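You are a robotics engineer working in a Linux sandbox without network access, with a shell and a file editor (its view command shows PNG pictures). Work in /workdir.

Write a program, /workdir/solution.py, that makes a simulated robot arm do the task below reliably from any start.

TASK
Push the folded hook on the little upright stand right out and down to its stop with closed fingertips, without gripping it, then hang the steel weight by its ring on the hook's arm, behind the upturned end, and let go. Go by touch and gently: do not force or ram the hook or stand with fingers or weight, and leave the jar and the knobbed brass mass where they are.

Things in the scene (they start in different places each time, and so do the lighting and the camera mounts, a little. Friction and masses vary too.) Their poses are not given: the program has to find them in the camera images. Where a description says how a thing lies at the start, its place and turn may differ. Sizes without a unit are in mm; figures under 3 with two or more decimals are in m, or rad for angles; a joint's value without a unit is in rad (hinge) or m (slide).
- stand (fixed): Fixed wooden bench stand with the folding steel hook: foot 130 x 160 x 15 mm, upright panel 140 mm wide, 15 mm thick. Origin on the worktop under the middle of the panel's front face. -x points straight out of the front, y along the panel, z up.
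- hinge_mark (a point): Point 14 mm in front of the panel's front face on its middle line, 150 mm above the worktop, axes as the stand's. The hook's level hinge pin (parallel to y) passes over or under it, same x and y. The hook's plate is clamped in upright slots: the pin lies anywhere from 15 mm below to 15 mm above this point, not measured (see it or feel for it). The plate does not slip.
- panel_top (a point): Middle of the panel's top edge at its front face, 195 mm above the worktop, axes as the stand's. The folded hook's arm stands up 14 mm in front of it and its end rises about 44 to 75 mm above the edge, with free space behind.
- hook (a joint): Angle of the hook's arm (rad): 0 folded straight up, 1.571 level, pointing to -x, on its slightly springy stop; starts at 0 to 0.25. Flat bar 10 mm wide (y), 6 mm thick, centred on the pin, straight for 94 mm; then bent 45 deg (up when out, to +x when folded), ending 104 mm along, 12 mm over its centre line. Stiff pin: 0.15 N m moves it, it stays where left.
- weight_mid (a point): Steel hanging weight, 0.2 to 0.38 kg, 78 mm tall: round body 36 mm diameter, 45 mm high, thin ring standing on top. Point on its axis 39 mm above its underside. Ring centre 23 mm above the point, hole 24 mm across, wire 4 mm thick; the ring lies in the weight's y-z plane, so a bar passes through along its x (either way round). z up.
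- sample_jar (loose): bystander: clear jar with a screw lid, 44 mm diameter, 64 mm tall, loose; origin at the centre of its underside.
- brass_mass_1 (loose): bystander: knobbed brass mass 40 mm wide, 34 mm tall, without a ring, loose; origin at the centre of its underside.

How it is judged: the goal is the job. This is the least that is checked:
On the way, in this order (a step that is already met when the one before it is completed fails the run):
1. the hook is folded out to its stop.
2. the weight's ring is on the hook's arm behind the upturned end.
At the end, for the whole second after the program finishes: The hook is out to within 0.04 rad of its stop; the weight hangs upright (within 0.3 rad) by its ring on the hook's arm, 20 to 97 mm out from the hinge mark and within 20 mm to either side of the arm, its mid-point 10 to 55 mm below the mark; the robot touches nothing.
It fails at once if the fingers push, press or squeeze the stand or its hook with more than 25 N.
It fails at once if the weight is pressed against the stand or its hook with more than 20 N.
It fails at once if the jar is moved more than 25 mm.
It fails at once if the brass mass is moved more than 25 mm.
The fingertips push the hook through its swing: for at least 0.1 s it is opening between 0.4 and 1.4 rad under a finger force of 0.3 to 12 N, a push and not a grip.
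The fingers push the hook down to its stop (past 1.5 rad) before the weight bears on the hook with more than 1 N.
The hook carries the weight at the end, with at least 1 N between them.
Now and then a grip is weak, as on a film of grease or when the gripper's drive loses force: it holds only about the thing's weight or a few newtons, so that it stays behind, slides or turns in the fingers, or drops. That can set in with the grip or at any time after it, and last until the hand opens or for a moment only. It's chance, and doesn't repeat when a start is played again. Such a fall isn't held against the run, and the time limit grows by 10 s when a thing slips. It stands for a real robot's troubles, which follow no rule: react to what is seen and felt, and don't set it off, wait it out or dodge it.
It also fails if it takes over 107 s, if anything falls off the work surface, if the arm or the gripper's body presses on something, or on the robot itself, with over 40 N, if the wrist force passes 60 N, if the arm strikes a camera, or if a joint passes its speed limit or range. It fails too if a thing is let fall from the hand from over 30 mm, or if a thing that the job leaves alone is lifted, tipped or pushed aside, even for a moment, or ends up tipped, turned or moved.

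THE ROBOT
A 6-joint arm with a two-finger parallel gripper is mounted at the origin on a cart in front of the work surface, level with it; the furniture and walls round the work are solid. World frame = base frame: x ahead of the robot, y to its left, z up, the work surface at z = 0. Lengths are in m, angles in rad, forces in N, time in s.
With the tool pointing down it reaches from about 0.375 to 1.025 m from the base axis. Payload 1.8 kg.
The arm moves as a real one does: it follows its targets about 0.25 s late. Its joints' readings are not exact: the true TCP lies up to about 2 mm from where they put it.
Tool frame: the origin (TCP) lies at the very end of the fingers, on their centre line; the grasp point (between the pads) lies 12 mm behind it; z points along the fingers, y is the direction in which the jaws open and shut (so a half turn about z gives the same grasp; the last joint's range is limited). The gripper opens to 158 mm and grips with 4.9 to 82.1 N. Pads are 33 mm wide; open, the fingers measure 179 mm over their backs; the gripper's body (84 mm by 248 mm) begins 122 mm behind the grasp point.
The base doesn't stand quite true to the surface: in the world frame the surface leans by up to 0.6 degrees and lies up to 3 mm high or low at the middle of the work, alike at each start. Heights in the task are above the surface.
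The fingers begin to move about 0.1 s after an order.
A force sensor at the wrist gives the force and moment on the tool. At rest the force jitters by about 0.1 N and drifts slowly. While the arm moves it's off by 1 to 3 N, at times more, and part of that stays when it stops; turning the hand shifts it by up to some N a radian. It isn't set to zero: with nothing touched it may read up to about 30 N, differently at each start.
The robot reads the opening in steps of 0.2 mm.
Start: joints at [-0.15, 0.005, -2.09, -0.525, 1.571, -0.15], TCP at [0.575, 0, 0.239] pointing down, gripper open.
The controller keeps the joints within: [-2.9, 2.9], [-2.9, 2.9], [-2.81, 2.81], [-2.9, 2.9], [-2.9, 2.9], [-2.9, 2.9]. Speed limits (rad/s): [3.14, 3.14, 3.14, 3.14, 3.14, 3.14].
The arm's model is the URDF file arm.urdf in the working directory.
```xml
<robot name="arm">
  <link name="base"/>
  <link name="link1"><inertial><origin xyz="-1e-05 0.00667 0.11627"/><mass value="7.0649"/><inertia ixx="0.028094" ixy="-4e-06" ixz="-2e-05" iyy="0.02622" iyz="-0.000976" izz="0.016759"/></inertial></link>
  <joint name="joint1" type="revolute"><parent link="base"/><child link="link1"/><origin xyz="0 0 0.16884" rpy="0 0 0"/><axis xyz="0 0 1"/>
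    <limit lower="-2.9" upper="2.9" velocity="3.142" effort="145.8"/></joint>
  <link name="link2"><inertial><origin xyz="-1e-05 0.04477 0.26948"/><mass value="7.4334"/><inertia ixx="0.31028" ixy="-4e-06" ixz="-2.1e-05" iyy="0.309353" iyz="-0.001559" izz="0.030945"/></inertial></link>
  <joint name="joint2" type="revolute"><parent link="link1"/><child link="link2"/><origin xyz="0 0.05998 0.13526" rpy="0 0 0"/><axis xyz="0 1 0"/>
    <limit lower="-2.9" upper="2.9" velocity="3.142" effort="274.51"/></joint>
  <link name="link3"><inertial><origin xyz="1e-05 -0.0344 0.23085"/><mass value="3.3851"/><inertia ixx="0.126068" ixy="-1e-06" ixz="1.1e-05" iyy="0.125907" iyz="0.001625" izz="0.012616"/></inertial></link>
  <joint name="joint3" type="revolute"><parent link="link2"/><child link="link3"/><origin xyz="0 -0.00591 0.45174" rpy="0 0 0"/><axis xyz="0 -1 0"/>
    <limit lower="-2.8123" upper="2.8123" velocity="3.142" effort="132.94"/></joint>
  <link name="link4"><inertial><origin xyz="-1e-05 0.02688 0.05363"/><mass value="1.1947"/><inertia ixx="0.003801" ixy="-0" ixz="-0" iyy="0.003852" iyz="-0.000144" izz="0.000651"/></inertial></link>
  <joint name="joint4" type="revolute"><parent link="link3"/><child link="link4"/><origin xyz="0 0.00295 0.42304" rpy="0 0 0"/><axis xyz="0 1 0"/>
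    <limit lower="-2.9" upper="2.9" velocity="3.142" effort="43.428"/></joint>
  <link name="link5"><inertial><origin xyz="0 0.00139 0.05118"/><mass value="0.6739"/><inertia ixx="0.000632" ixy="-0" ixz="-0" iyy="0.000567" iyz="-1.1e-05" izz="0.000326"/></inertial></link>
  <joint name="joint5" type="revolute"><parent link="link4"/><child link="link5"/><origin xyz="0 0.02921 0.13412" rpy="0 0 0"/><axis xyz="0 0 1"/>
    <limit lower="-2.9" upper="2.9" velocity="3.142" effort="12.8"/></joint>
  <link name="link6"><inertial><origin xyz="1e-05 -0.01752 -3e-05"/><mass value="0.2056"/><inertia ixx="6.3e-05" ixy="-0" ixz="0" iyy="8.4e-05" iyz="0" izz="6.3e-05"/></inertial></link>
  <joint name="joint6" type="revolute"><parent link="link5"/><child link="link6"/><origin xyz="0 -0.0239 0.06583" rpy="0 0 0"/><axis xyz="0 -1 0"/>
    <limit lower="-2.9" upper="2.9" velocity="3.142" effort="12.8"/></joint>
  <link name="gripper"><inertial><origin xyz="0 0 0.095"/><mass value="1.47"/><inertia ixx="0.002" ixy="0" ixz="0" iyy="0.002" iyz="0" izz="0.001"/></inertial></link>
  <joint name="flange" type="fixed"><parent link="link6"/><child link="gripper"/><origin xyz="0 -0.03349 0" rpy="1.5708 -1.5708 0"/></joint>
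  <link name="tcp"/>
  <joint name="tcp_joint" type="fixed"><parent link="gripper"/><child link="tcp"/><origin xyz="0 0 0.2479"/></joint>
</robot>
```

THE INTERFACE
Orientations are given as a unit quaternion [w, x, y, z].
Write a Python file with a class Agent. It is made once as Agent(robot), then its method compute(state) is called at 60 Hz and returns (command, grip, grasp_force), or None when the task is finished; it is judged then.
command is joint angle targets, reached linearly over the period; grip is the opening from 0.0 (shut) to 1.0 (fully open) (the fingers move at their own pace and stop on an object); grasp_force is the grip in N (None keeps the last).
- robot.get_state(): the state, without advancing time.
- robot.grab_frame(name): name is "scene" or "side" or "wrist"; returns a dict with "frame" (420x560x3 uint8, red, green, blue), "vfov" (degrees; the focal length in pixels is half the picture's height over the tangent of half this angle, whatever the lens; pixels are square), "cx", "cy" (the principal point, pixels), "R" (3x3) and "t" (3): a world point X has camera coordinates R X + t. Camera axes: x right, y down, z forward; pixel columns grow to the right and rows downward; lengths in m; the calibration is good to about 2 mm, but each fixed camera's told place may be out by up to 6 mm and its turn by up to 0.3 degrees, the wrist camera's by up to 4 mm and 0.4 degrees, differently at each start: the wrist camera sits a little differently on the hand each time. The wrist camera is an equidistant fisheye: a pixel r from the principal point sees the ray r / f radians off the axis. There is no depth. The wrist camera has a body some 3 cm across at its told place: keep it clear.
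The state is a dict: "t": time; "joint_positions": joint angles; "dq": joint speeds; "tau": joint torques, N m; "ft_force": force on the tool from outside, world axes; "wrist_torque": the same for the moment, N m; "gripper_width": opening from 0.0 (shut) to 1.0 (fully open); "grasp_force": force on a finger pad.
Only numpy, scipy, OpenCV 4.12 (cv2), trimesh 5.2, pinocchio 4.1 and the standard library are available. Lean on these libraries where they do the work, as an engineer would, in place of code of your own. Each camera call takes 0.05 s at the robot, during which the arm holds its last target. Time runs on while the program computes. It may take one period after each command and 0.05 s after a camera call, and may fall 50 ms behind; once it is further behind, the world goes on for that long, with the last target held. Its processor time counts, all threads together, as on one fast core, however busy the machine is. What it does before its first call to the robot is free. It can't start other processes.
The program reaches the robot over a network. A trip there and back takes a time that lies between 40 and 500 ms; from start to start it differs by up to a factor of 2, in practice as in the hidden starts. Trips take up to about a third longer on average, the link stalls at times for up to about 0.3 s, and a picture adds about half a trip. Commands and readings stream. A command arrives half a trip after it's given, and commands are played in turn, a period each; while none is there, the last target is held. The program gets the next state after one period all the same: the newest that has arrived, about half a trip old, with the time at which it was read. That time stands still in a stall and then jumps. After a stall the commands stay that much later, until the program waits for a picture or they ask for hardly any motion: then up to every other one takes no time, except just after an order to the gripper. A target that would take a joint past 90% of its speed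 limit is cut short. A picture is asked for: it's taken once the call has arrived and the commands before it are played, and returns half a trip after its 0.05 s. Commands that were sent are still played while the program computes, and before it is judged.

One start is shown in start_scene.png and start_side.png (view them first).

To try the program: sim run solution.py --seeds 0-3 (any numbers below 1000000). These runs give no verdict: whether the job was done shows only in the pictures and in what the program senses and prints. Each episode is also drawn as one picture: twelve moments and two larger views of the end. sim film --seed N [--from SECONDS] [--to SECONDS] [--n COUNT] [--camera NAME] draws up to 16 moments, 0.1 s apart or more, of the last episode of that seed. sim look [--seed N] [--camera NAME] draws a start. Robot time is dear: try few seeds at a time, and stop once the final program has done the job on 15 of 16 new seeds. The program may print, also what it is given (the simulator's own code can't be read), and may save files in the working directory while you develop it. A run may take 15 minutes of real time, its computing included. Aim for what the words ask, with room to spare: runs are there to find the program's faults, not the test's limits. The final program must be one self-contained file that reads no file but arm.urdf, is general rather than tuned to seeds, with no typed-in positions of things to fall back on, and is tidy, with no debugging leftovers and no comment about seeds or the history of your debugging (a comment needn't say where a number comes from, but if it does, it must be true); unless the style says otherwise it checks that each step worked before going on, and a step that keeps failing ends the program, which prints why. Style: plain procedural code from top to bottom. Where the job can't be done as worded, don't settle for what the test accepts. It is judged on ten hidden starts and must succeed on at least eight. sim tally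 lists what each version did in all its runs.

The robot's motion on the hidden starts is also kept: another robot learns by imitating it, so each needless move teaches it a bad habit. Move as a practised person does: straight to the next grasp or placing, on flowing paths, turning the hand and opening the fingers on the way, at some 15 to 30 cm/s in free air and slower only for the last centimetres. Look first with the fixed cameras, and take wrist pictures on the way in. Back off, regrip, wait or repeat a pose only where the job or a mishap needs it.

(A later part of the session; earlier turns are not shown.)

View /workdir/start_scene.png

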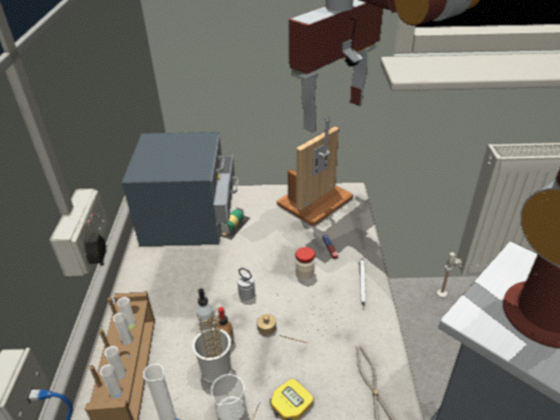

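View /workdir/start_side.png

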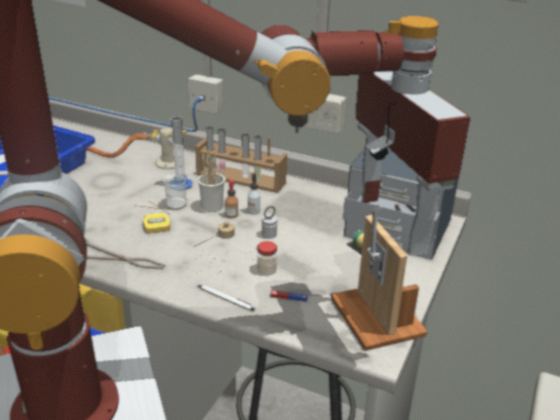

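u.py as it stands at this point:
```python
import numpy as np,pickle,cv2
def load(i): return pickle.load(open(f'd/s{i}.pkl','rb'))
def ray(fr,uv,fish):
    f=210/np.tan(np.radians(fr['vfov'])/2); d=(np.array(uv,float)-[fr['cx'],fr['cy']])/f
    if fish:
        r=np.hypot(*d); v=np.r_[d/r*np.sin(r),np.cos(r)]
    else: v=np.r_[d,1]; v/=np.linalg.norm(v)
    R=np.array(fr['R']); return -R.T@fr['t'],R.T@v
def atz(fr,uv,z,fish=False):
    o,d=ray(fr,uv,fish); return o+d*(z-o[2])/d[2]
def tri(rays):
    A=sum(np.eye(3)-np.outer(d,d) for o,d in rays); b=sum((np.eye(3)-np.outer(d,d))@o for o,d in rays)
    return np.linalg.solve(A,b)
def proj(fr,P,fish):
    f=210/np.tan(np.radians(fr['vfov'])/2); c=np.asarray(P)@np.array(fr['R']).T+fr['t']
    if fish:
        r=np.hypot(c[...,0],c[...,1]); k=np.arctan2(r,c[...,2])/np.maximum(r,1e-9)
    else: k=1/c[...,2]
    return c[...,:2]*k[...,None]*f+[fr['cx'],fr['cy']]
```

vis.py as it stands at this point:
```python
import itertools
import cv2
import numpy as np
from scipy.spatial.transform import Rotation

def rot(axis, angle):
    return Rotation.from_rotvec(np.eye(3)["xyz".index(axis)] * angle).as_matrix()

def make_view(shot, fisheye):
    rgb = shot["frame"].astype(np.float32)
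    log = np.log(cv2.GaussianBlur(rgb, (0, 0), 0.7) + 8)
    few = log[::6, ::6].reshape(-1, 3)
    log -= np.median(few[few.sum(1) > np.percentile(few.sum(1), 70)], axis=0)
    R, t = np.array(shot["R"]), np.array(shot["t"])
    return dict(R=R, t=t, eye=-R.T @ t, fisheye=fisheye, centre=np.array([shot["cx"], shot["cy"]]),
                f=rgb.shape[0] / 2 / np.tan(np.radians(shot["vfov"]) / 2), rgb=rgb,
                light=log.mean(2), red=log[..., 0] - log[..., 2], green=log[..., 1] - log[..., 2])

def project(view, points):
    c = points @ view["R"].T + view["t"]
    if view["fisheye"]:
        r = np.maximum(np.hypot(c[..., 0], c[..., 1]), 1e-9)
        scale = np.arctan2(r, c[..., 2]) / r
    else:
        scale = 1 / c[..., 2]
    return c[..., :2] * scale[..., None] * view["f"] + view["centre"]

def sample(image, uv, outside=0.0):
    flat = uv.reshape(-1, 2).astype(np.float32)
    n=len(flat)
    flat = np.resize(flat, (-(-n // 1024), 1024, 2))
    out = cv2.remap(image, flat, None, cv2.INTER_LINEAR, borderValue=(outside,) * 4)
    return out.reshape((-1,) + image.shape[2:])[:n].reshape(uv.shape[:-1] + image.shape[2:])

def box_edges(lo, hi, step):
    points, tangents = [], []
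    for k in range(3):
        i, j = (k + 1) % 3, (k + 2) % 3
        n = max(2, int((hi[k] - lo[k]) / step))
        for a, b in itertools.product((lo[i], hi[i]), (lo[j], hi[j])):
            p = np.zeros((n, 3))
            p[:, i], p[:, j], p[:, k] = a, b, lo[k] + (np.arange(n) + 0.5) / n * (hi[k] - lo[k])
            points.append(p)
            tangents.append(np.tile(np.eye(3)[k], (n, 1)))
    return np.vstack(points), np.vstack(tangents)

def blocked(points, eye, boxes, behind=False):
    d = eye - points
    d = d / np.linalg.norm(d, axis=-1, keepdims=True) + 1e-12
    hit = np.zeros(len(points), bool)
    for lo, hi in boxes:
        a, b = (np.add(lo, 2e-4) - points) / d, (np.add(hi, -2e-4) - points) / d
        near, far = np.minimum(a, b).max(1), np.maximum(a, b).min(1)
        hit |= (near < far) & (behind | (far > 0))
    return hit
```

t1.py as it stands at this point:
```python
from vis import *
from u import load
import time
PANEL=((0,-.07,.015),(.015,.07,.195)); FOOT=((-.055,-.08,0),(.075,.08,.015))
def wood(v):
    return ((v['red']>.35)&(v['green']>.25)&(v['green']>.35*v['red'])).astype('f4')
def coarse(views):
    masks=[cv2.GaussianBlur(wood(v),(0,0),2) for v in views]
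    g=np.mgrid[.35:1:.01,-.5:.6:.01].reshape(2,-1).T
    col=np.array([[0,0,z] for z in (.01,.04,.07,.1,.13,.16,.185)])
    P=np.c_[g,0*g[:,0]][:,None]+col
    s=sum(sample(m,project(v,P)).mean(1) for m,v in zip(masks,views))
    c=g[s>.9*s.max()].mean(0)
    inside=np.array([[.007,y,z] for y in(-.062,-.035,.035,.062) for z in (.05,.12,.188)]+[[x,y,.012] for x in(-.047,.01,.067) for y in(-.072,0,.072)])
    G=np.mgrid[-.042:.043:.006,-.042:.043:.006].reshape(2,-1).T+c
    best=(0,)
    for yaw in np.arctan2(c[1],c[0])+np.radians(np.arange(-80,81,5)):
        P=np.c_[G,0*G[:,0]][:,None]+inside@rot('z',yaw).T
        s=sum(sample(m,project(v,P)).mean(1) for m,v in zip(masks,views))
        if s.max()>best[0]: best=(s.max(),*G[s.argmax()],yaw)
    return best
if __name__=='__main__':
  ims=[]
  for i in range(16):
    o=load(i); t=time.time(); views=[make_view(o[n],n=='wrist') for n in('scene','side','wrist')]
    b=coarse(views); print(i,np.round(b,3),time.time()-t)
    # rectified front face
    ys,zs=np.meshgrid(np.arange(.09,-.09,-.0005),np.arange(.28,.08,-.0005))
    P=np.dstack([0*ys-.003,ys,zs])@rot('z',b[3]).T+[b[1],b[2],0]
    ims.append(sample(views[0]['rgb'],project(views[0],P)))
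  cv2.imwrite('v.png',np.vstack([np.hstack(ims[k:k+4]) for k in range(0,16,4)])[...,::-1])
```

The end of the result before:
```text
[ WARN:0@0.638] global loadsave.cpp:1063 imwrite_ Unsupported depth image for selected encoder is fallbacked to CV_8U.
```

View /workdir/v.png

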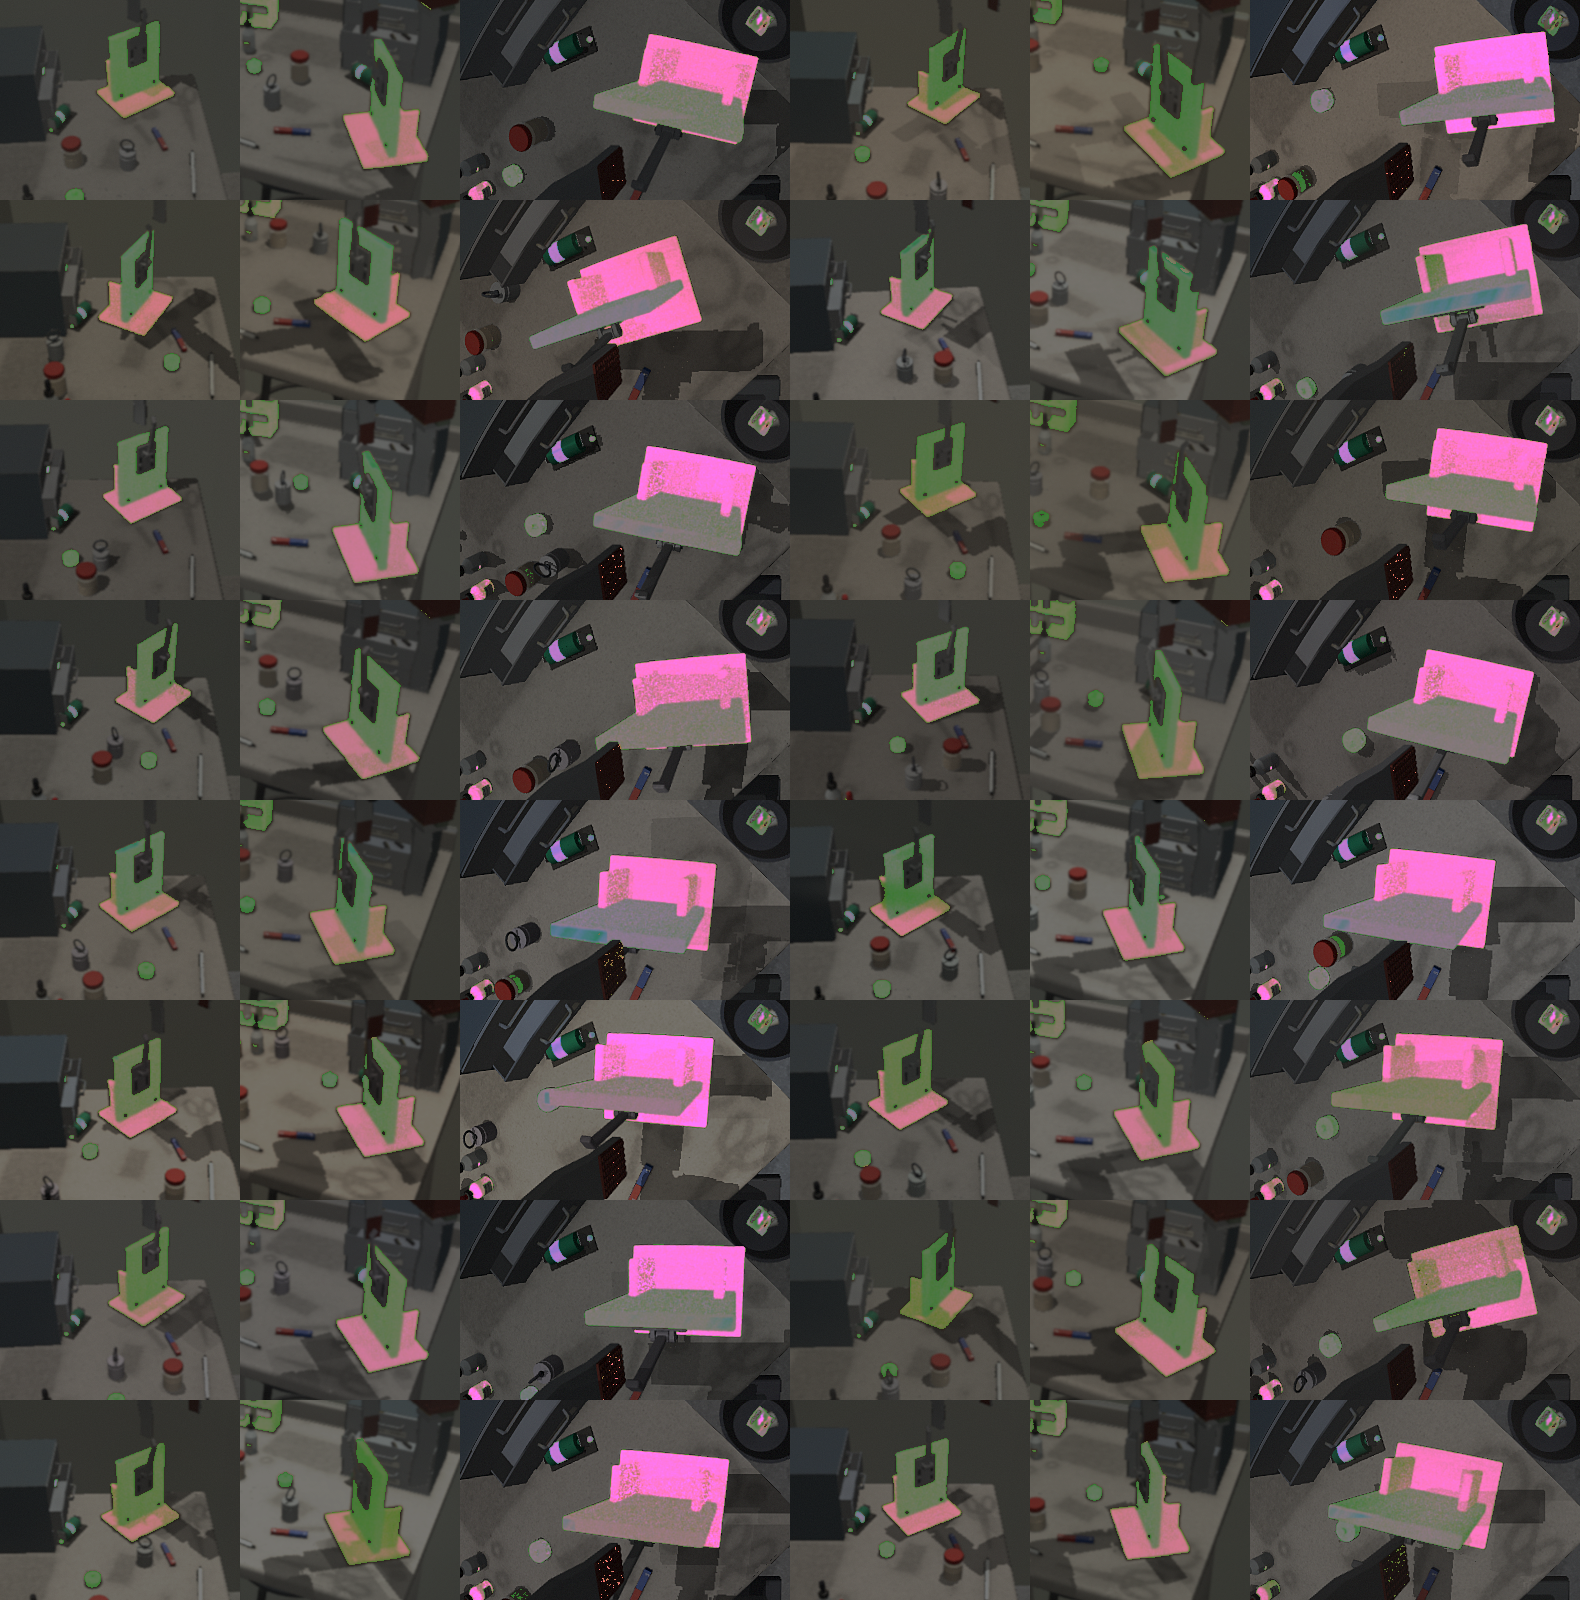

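```bash
cd /workdir; python3 - <<'E'
s=open('vis.py').read()
s=s.replace('''    log -= np.median(few[few.sum(1) > np.percentile(few.sum(1), 70)], axis=0)
''','''    white = np.median(few[few.sum(1) > np.percentile(few.sum(1), 70)], axis=0)
    r, g, b = np.moveaxis((smooth + 8) / np.exp(white), 2, 0)
    log -= white
''').replace('''    log = np.log(cv2.GaussianBlur(rgb, (0, 0), 0.7) + 8)
''','''    smooth = cv2.GaussianBlur(rgb, (0, 0), 0.7)
    log = np.log(smooth + 8)
''').replace("rgb=rgb,","rgb=rgb, tint=cv2.merge([r - g, g - b]), shade=cv2.merge([(r + g + b) / 3, r - b]),")
s+='''
def find_edges(image, uv, normal, reach, floor):
    steps = np.arange(-reach - 1, reach + 1.01, 0.5)
    profile = sample(image, uv[:, None] + normal[:, None] * steps[:, None], np.nan)
    slope = np.nan_to_num(np.linalg.norm(profile[:, 2:] - profile[:, :-2], axis=2))
    steps = steps[1:-1]
    before, mid, after = slope[:, :-2], slope[:, 1:-1], slope[:, 2:]
    peaks = (mid >= before) & (mid > after) & (mid > floor)
    merit = peaks * np.sqrt(mid) * np.exp(-(steps[1:-1] / reach) ** 2)
    rows, k = np.arange(len(uv)), merit.argmax(1)
    a, b, c = before[rows, k], mid[rows, k], after[rows, k]
    return steps[1:-1][k] + 0.25 * (c - a) / np.maximum(2 * b - a - c, 1e-6), peaks[rows, k] * np.minimum(b / (3 * floor), 1)

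def fit_edges(parts, start, sigma, reaches, channel, floor, mean=None):
    """parts: (view, outline, seen); outline(p)->(uv, uv ahead)"""
    p, sigma = np.array(start, float), np.array(sigma, float)
    mean = p.copy() if mean is None else mean
    for reach in reaches:
        J, r, w = [], [], []
        for view, outline, seen in parts:
            keep = seen(p)
            uv, ahead = outline(p, keep)
            normal = (ahead - uv)[:, ::-1] * [1, -1]
            normal /= np.linalg.norm(normal, axis=1, keepdims=True) + 1e-12
            offset, trust = find_edges(view[channel], uv, normal, reach, floor)
            J.append(np.array([((outline(p + d, keep)[0] - uv) * normal).sum(1) / 1e-3 for d in np.diag(sigma * 1e-3)]).T)
            r.append(offset); w.append(trust)
        J, r, w = np.vstack(J), np.concatenate(r), np.concatenate(w)
        step = np.zeros(len(p))
        for _ in range(5):
            k = w / (1 + ((r - J @ step) / (0.25 * reach)) ** 2) * 0.5
            step = np.linalg.solve(J.T @ (J * k[:, None]) + np.eye(len(p)), J.T @ (k * r) - (p - mean) / sigma)
        p += step * sigma
    return p, np.mean(w * (np.abs(r - J @ step) < 1))
'''
open('vis.py','w').write(s)
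E
sed -i "s/(v\['red'\]>.35)&(v\['green'\]>.25)&(v\['green'\]>.35\*v\['red'\])/(v['red']>.16)\&(v['green']>.1)\&(v['green']>.3*v['red'])/" t1.py
cat > t3.py <<'E'
from vis import *
from u import load
from t1 import coarse
import time,pickle
np.set_printoptions(precision=1,suppress=True,linewidth=200)
def boxes(p):
    fx,bx,by,bz,bt,g=p[8:14]
    return [((0-g,-.07-g,.015),(.015+g,.07+g,.195+g)),((fx-g,-.08-g,0),(fx+.13+g,.08+g,.015)),((.015,by-bt,.015),(bx,by,bz)),((.015,-by,.015),(bx,-by+bt,bz))]
def model(p):
    E=[box_edges(lo,hi,.006) for lo,hi in B0]; out=[]
    for (P,T),(lo,hi),(l,h) in zip(E,B0,boxes(p)):
        out.append((P-lo)/(np.array(hi)-lo)*(np.array(h)-l)+l)
    return np.vstack(out),np.vstack([e[1] for e in E])
ims=[];res=[];ov=[]
for i in range(16):
    o=load(i); views=[make_view(o[n],n=='wrist') for n in('scene','side','wrist')]
    b=coarse(views)
    p0=np.r_[b[1],b[2],0,b[3],0,0,0,0,-.055,.065,.056,.095,.012,0]; B0=boxes(p0)
    parts=[]
    for k,v in enumerate(views):
        def outline(p,keep,v=v,k=k):
            P,T=model(p);R=rot('z',p[3]); sh=p[4+2*k:6+2*k] if k<2 else 0
            return project(v,P[keep]@R.T+p[:3])+sh,project(v,(P+1e-3*T)[keep]@R.T+p[:3])+sh
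        def seen(p,v=v):
            P,T=model(p); return ~blocked(P,(v['eye']-p[:3])@rot('z',p[3]),boxes(p))
        parts.append((v,outline,seen))
    p,q=fit_edges(parts,p0,[.01,.01,.004,.1,3,3,3,3,.004,.004,.004,.004,.003,.001],[10,8,5,3,2,2],'tint',.012)
    print(i,round(b[0],2),p[:3]*1e3,round(np.degrees(p[3]),1),p[4:8],p[8:]*1e3,round(q,2)); res.append(p)
    ys,zs=np.meshgrid(np.arange(.09,-.09,-.0005),np.arange(.28,.08,-.0005))
    P=np.dstack([0*ys-.003,ys,zs])@rot('z',p[3]).T+p[:3]
    k=0 if p[3]<.1 else 1
    ims.append(sample(views[k]['rgb'],project(views[k],P)+p[4+2*k:6+2*k]))
    for z in range(0,400,40): ims[-1][z,:20]=255
    if i<4:
        r=[]
        for v,outline,seen in parts:
            im=cv2.resize(v['rgb'],None,fx=3,fy=3)
            uv=outline(p,seen(p))[0]; 
            for u in uv: cv2.circle(im,tuple(np.int32(u*3+1.5)),1,(0,255,255),-1)
            c=np.int32(uv.mean(0)*3); r.append(im[c[1]-220:c[1]+220,c[0]-320:c[0]+320])
        ov.append(np.hstack(r))
print(np.median(res,0)[8:]*1e3); pickle.dump(res,open('d/stand.pkl','wb'))
cv2.imwrite('v.png',np.vstack([np.hstack(ims[k:k+4]) for k in range(0,16,4)]).astype('u1')[...,::-1])
cv2.imwrite('v2.png',np.vstack(ov).astype('u1')[...,::-1])
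E
python3 t3.py
```

View /workdir/v.png

View /workdir/v2.png

```text
0 2.7 [589.7  57.8   0.2] -13.5 [ 2.2  2.4 -1.1  2.7] [-54.8  58.4  55.1 101.9  10.3  -1. ] 0.69
1 2.53 [582.3 136.2  -2.6] 15.8 [-0.6  0.1  4.9  3.2] [-54.   67.7  56.1 101.3  11.1  -0.7] 0.62
2 2.66 [574.5  59.1  -1.3] -11.3 [-1.8  3.9  0.3 -3.2] [-54.4  58.   55.1 102.3  10.3  -1.1] 0.74
3 2.59 [571.8  49.5   2.4] 4.0 [-1.9  2.6 -0.9  3.3] [-56.   73.7  49.7 100.5   6.4  -0.8] 0.45
4 2.52 [570.2 109.5  -3.5] -6.5 [ 0.2  0.1 -1.2  1.6] [-55.5  57.5  55.2 102.   10.2  -0.8] 0.68
5 2.63 [603.9 112.1  -3.1] -5.4 [-1.1  0.3 -3.5 -0.8] [-54.9  58.6  55.4 102.1  10.2  -0.6] 0.65
6 2.72 [587.6  64.1   1.4] -2.2 [-2.6  0.5  1.3 -0.3] [-54.8  73.7  54.9 102.5   9.6  -0.8] 0.62
7 2.66 [576.9  91.9  -1.7] -6.8 [ 1.1  2.7 -2.1  0.1] [-55.2  59.   55.1 102.5   9.8  -0.7] 0.58
8 2.45 [596.7  38.3  -0.4] 6.7 [-1.1 -1.2  3.1  4.3] [-54.3  70.6  55.4 101.7  10.6  -1. ] 0.55
9 2.59 [601.9  57.7  -1.3] 10.3 [ 0.1  2.7 -4.3  0.8] [-53.6  58.8  55.  102.2   9.8  -0.7] 0.65
10 2.72 [602.6  54.7   0.6] -9.4 [ 0.2  0.5 -1.  -0.3] [-54.   58.6  54.8 100.6  10.4  -1.4] 0.64
11 2.69 [568.8  77.6  -2.7] -13.2 [-0.4  1.   0.6 -3.7] [-54.8  58.   54.2 102.6   9.1  -0.8] 0.72
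12 2.67 [577.5 127.1  -0.5] -8.5 [ 1.3  0.5 -4.2  1.4] [-54.7  58.7  55.5 102.6  10.1  -0.6] 0.65
13 2.62 [601.6 113.4   0.9] -6.0 [ 0.6  1.6 -2.3  1.2] [-53.5  59.4  55.1 101.8  10.1  -0.9] 0.58
14 2.43 [597.9  67.2   0.3] 12.7 [-1.9  1.7 -0.5  2.9] [-53.2  58.7  55.3 100.1  10.5  -1. ] 0.6
15 2.61 [581.7 121.3  -2.9] -12.9 [2.8 1.1 0.5 2.6] [-55.1  58.4  55.2 102.7   9.2  -0.6] 0.61
[-54.7  58.7  55.1 102.1  10.1  -0.8]
```

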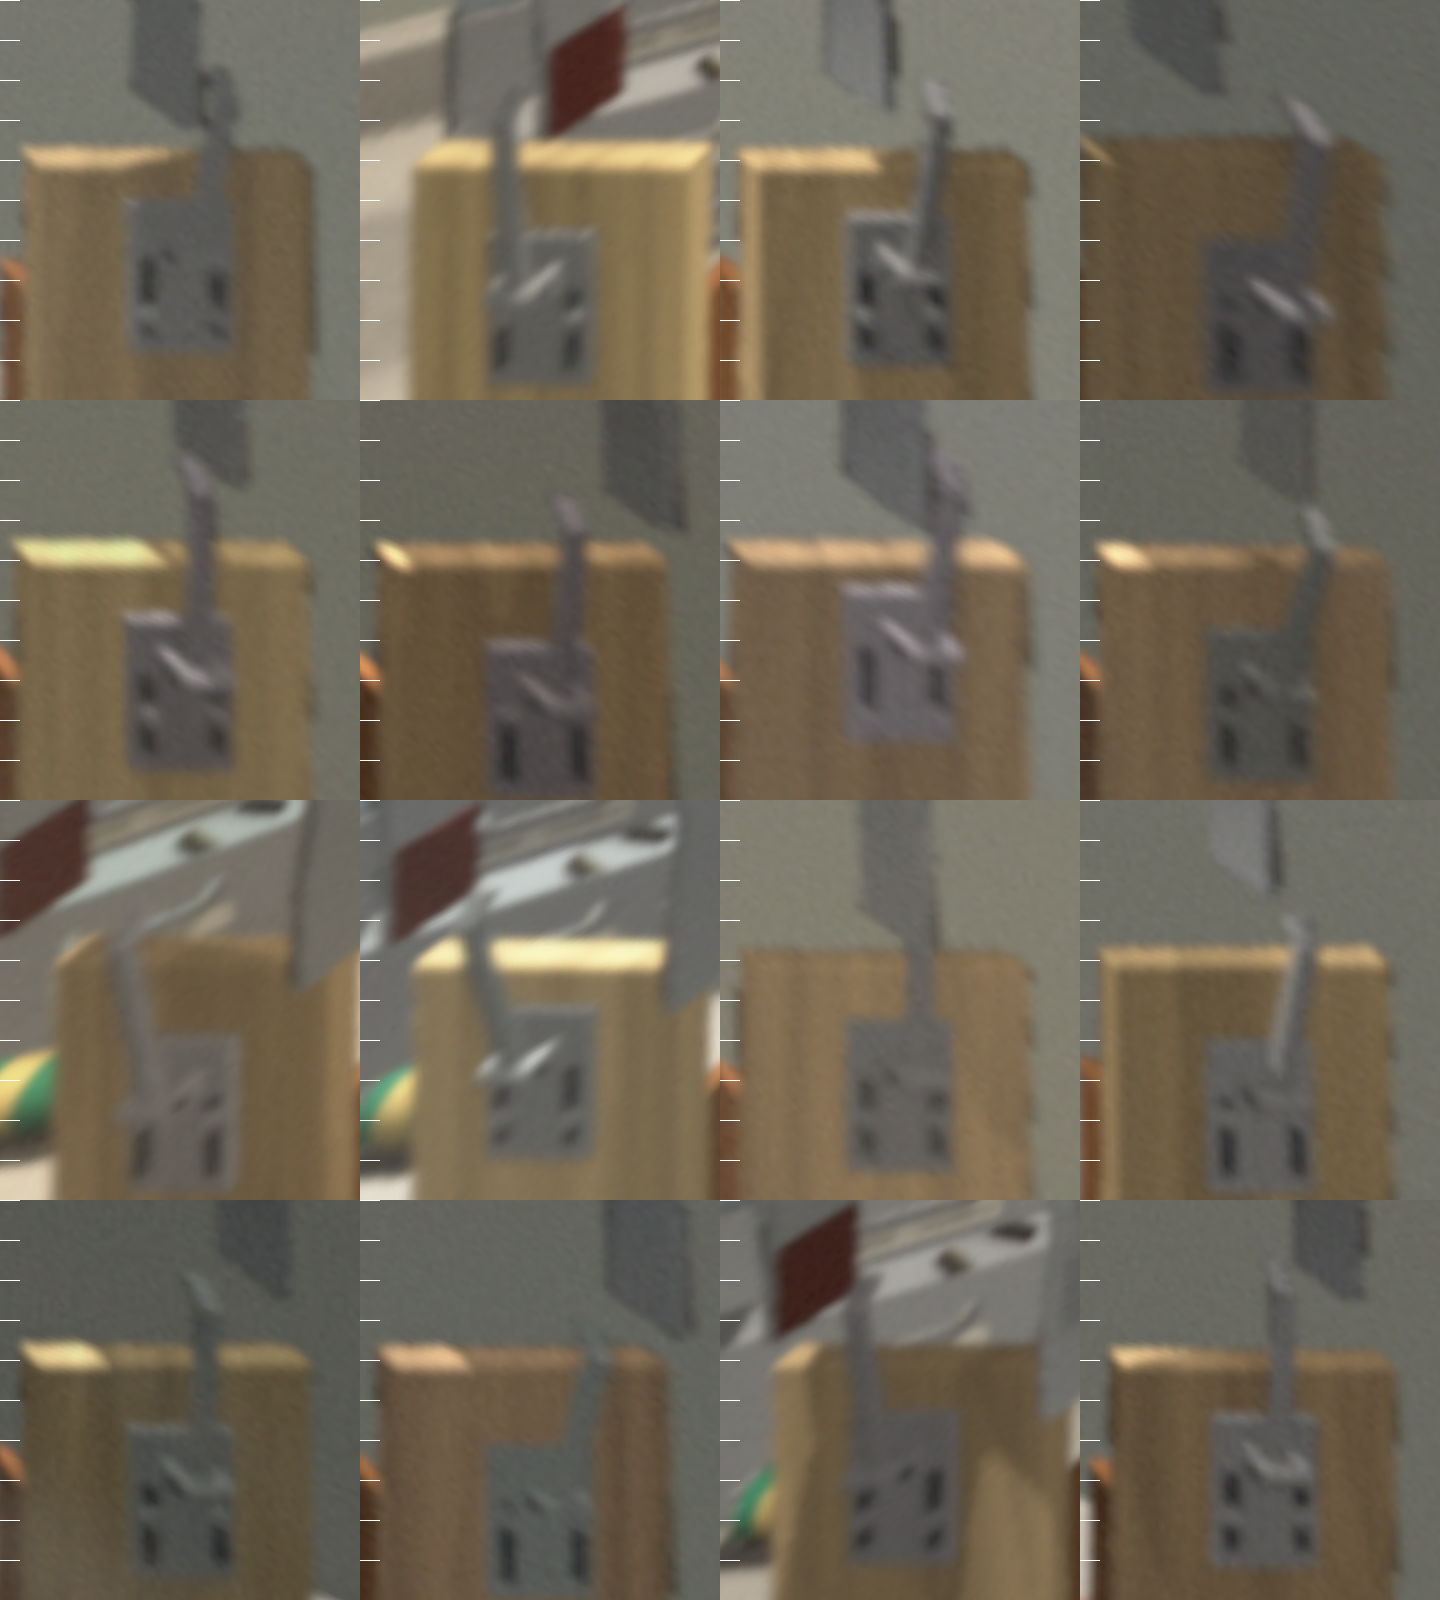

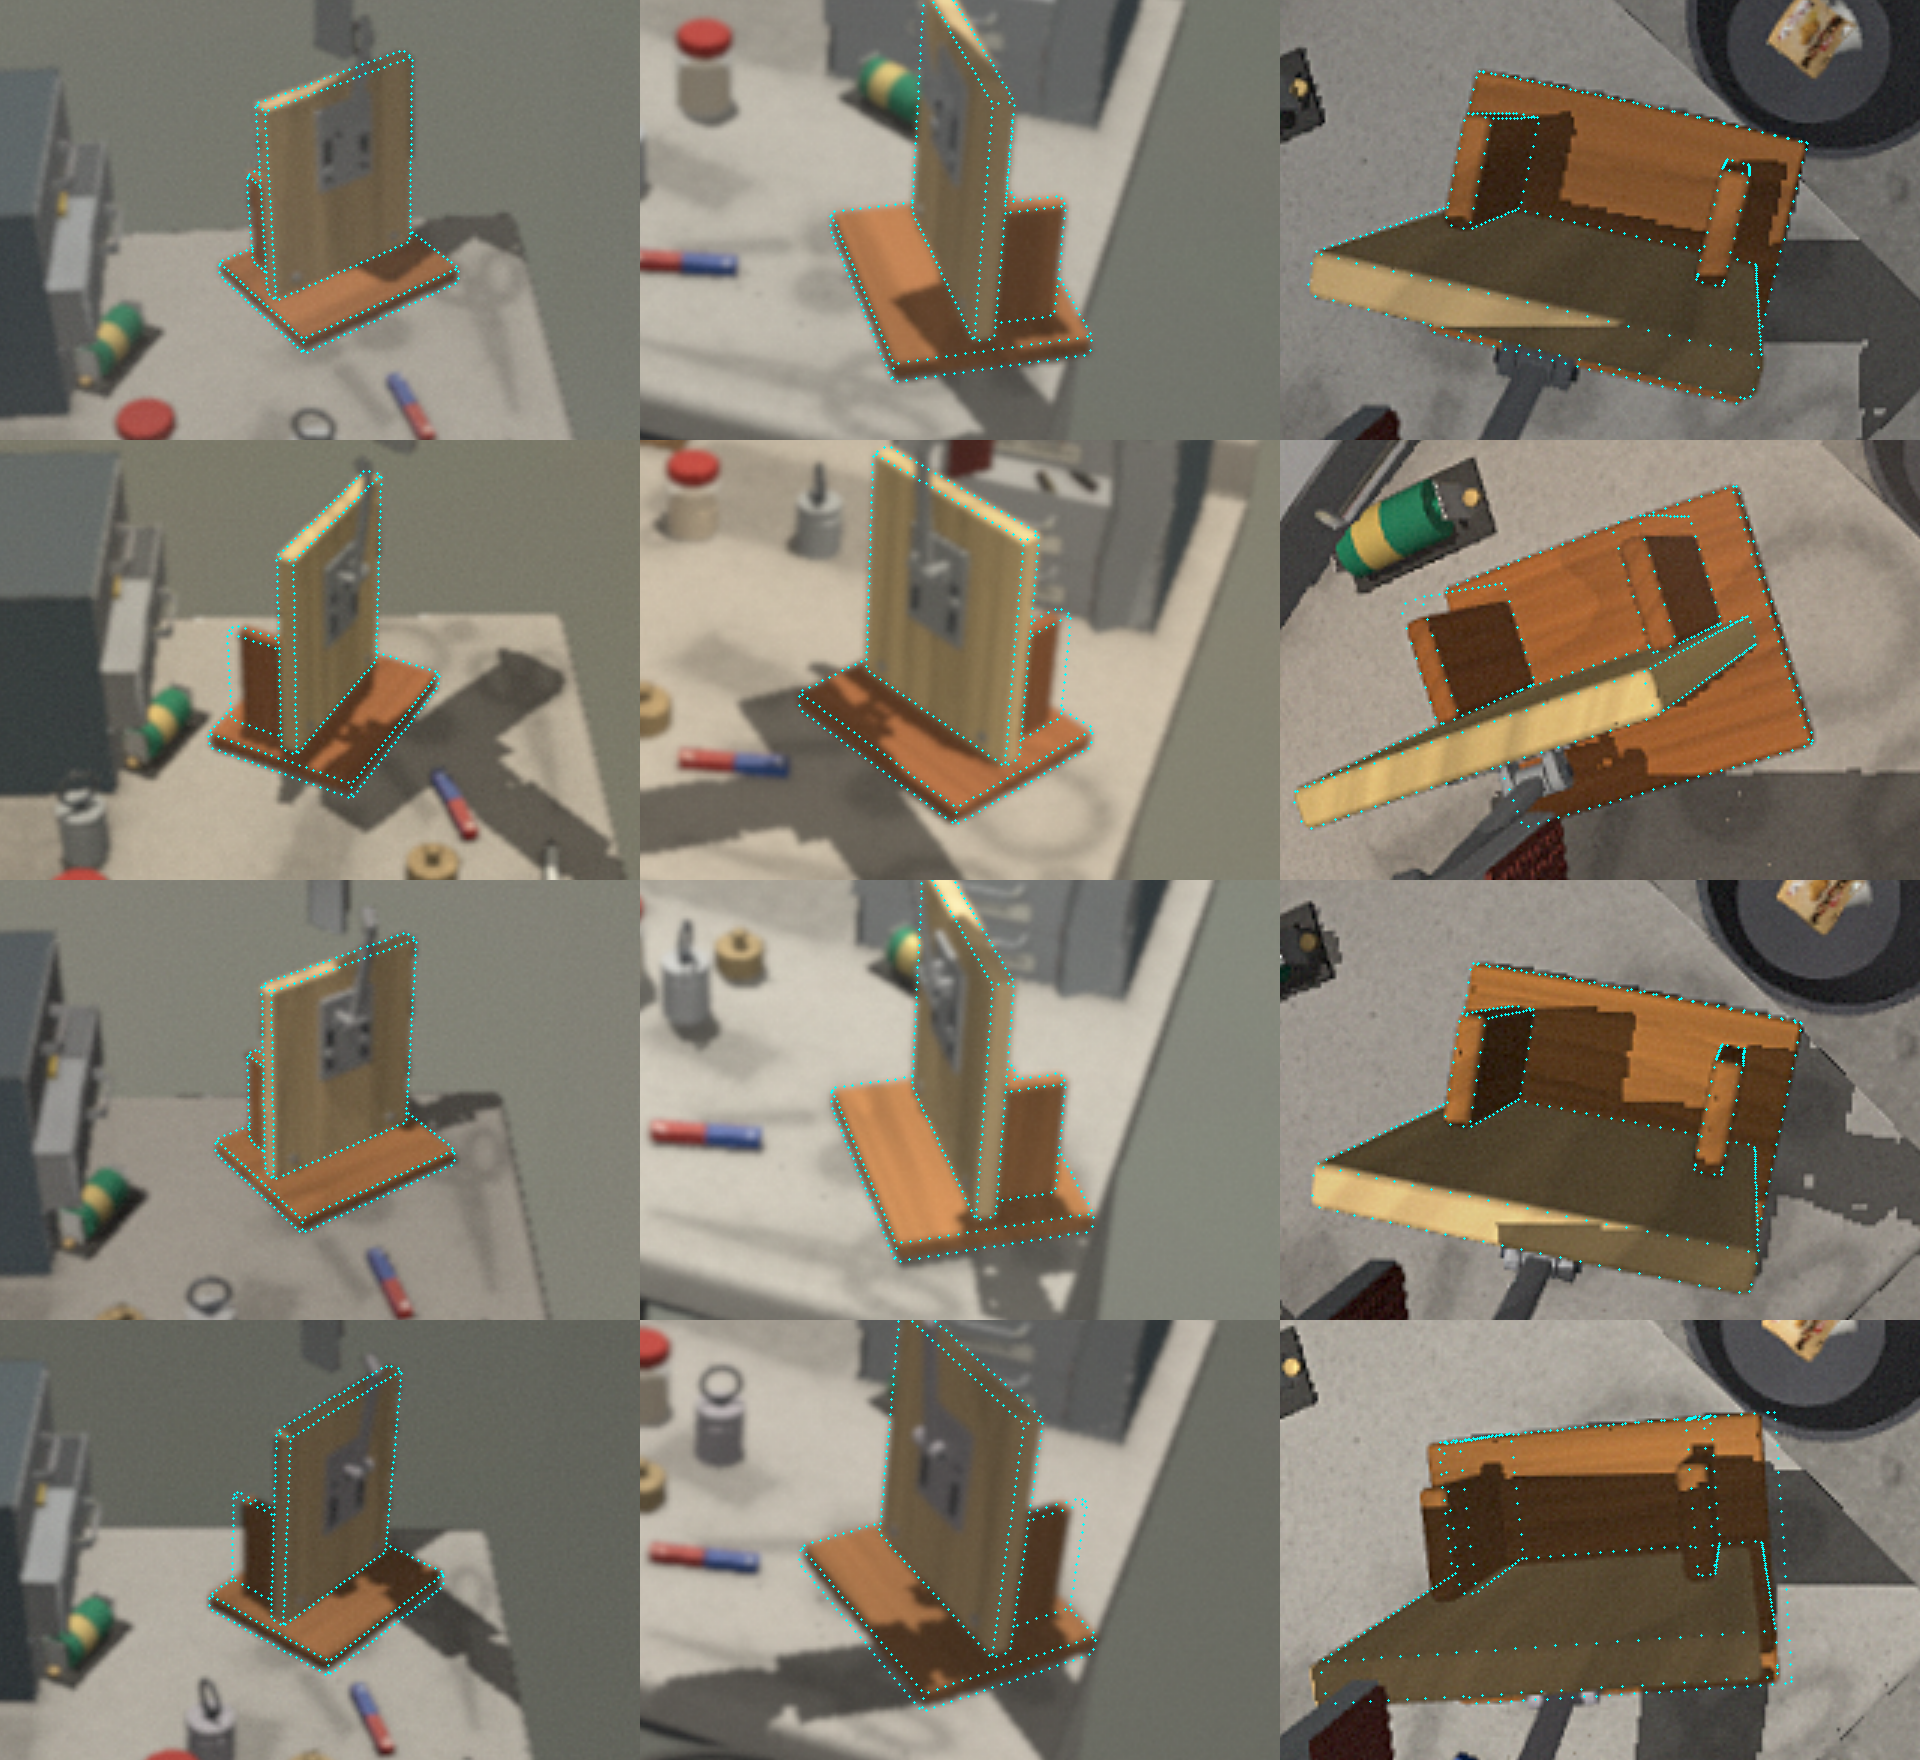

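```bash
cd /workdir; cat > t4.py <<'E'
from vis import *
from u import load
import pickle,time
res=pickle.load(open('d/stand.pkl','rb'))
rows=[]
for i in range(16):
    o=load(i); r=[]
    for n in('scene','side'):
        v=make_view(o[n],False)
        c={'scene':np.s_[200:350,160:360],'side':np.s_[150:300,200:400]}[n]
        r.append(v['rgb'][c]); r.append(np.clip(np.dstack([v['red'][c]*600+128]*3),0,255))
    rows.append(np.hstack(r))
cv2.imwrite('v.png',cv2.resize(np.hstack([np.vstack(rows[:8]),np.vstack(rows[8:])]),None,fx=1.3,fy=1.3).astype('u1')[...,::-1])
E
python3 t4.py
```

View /workdir/v.png

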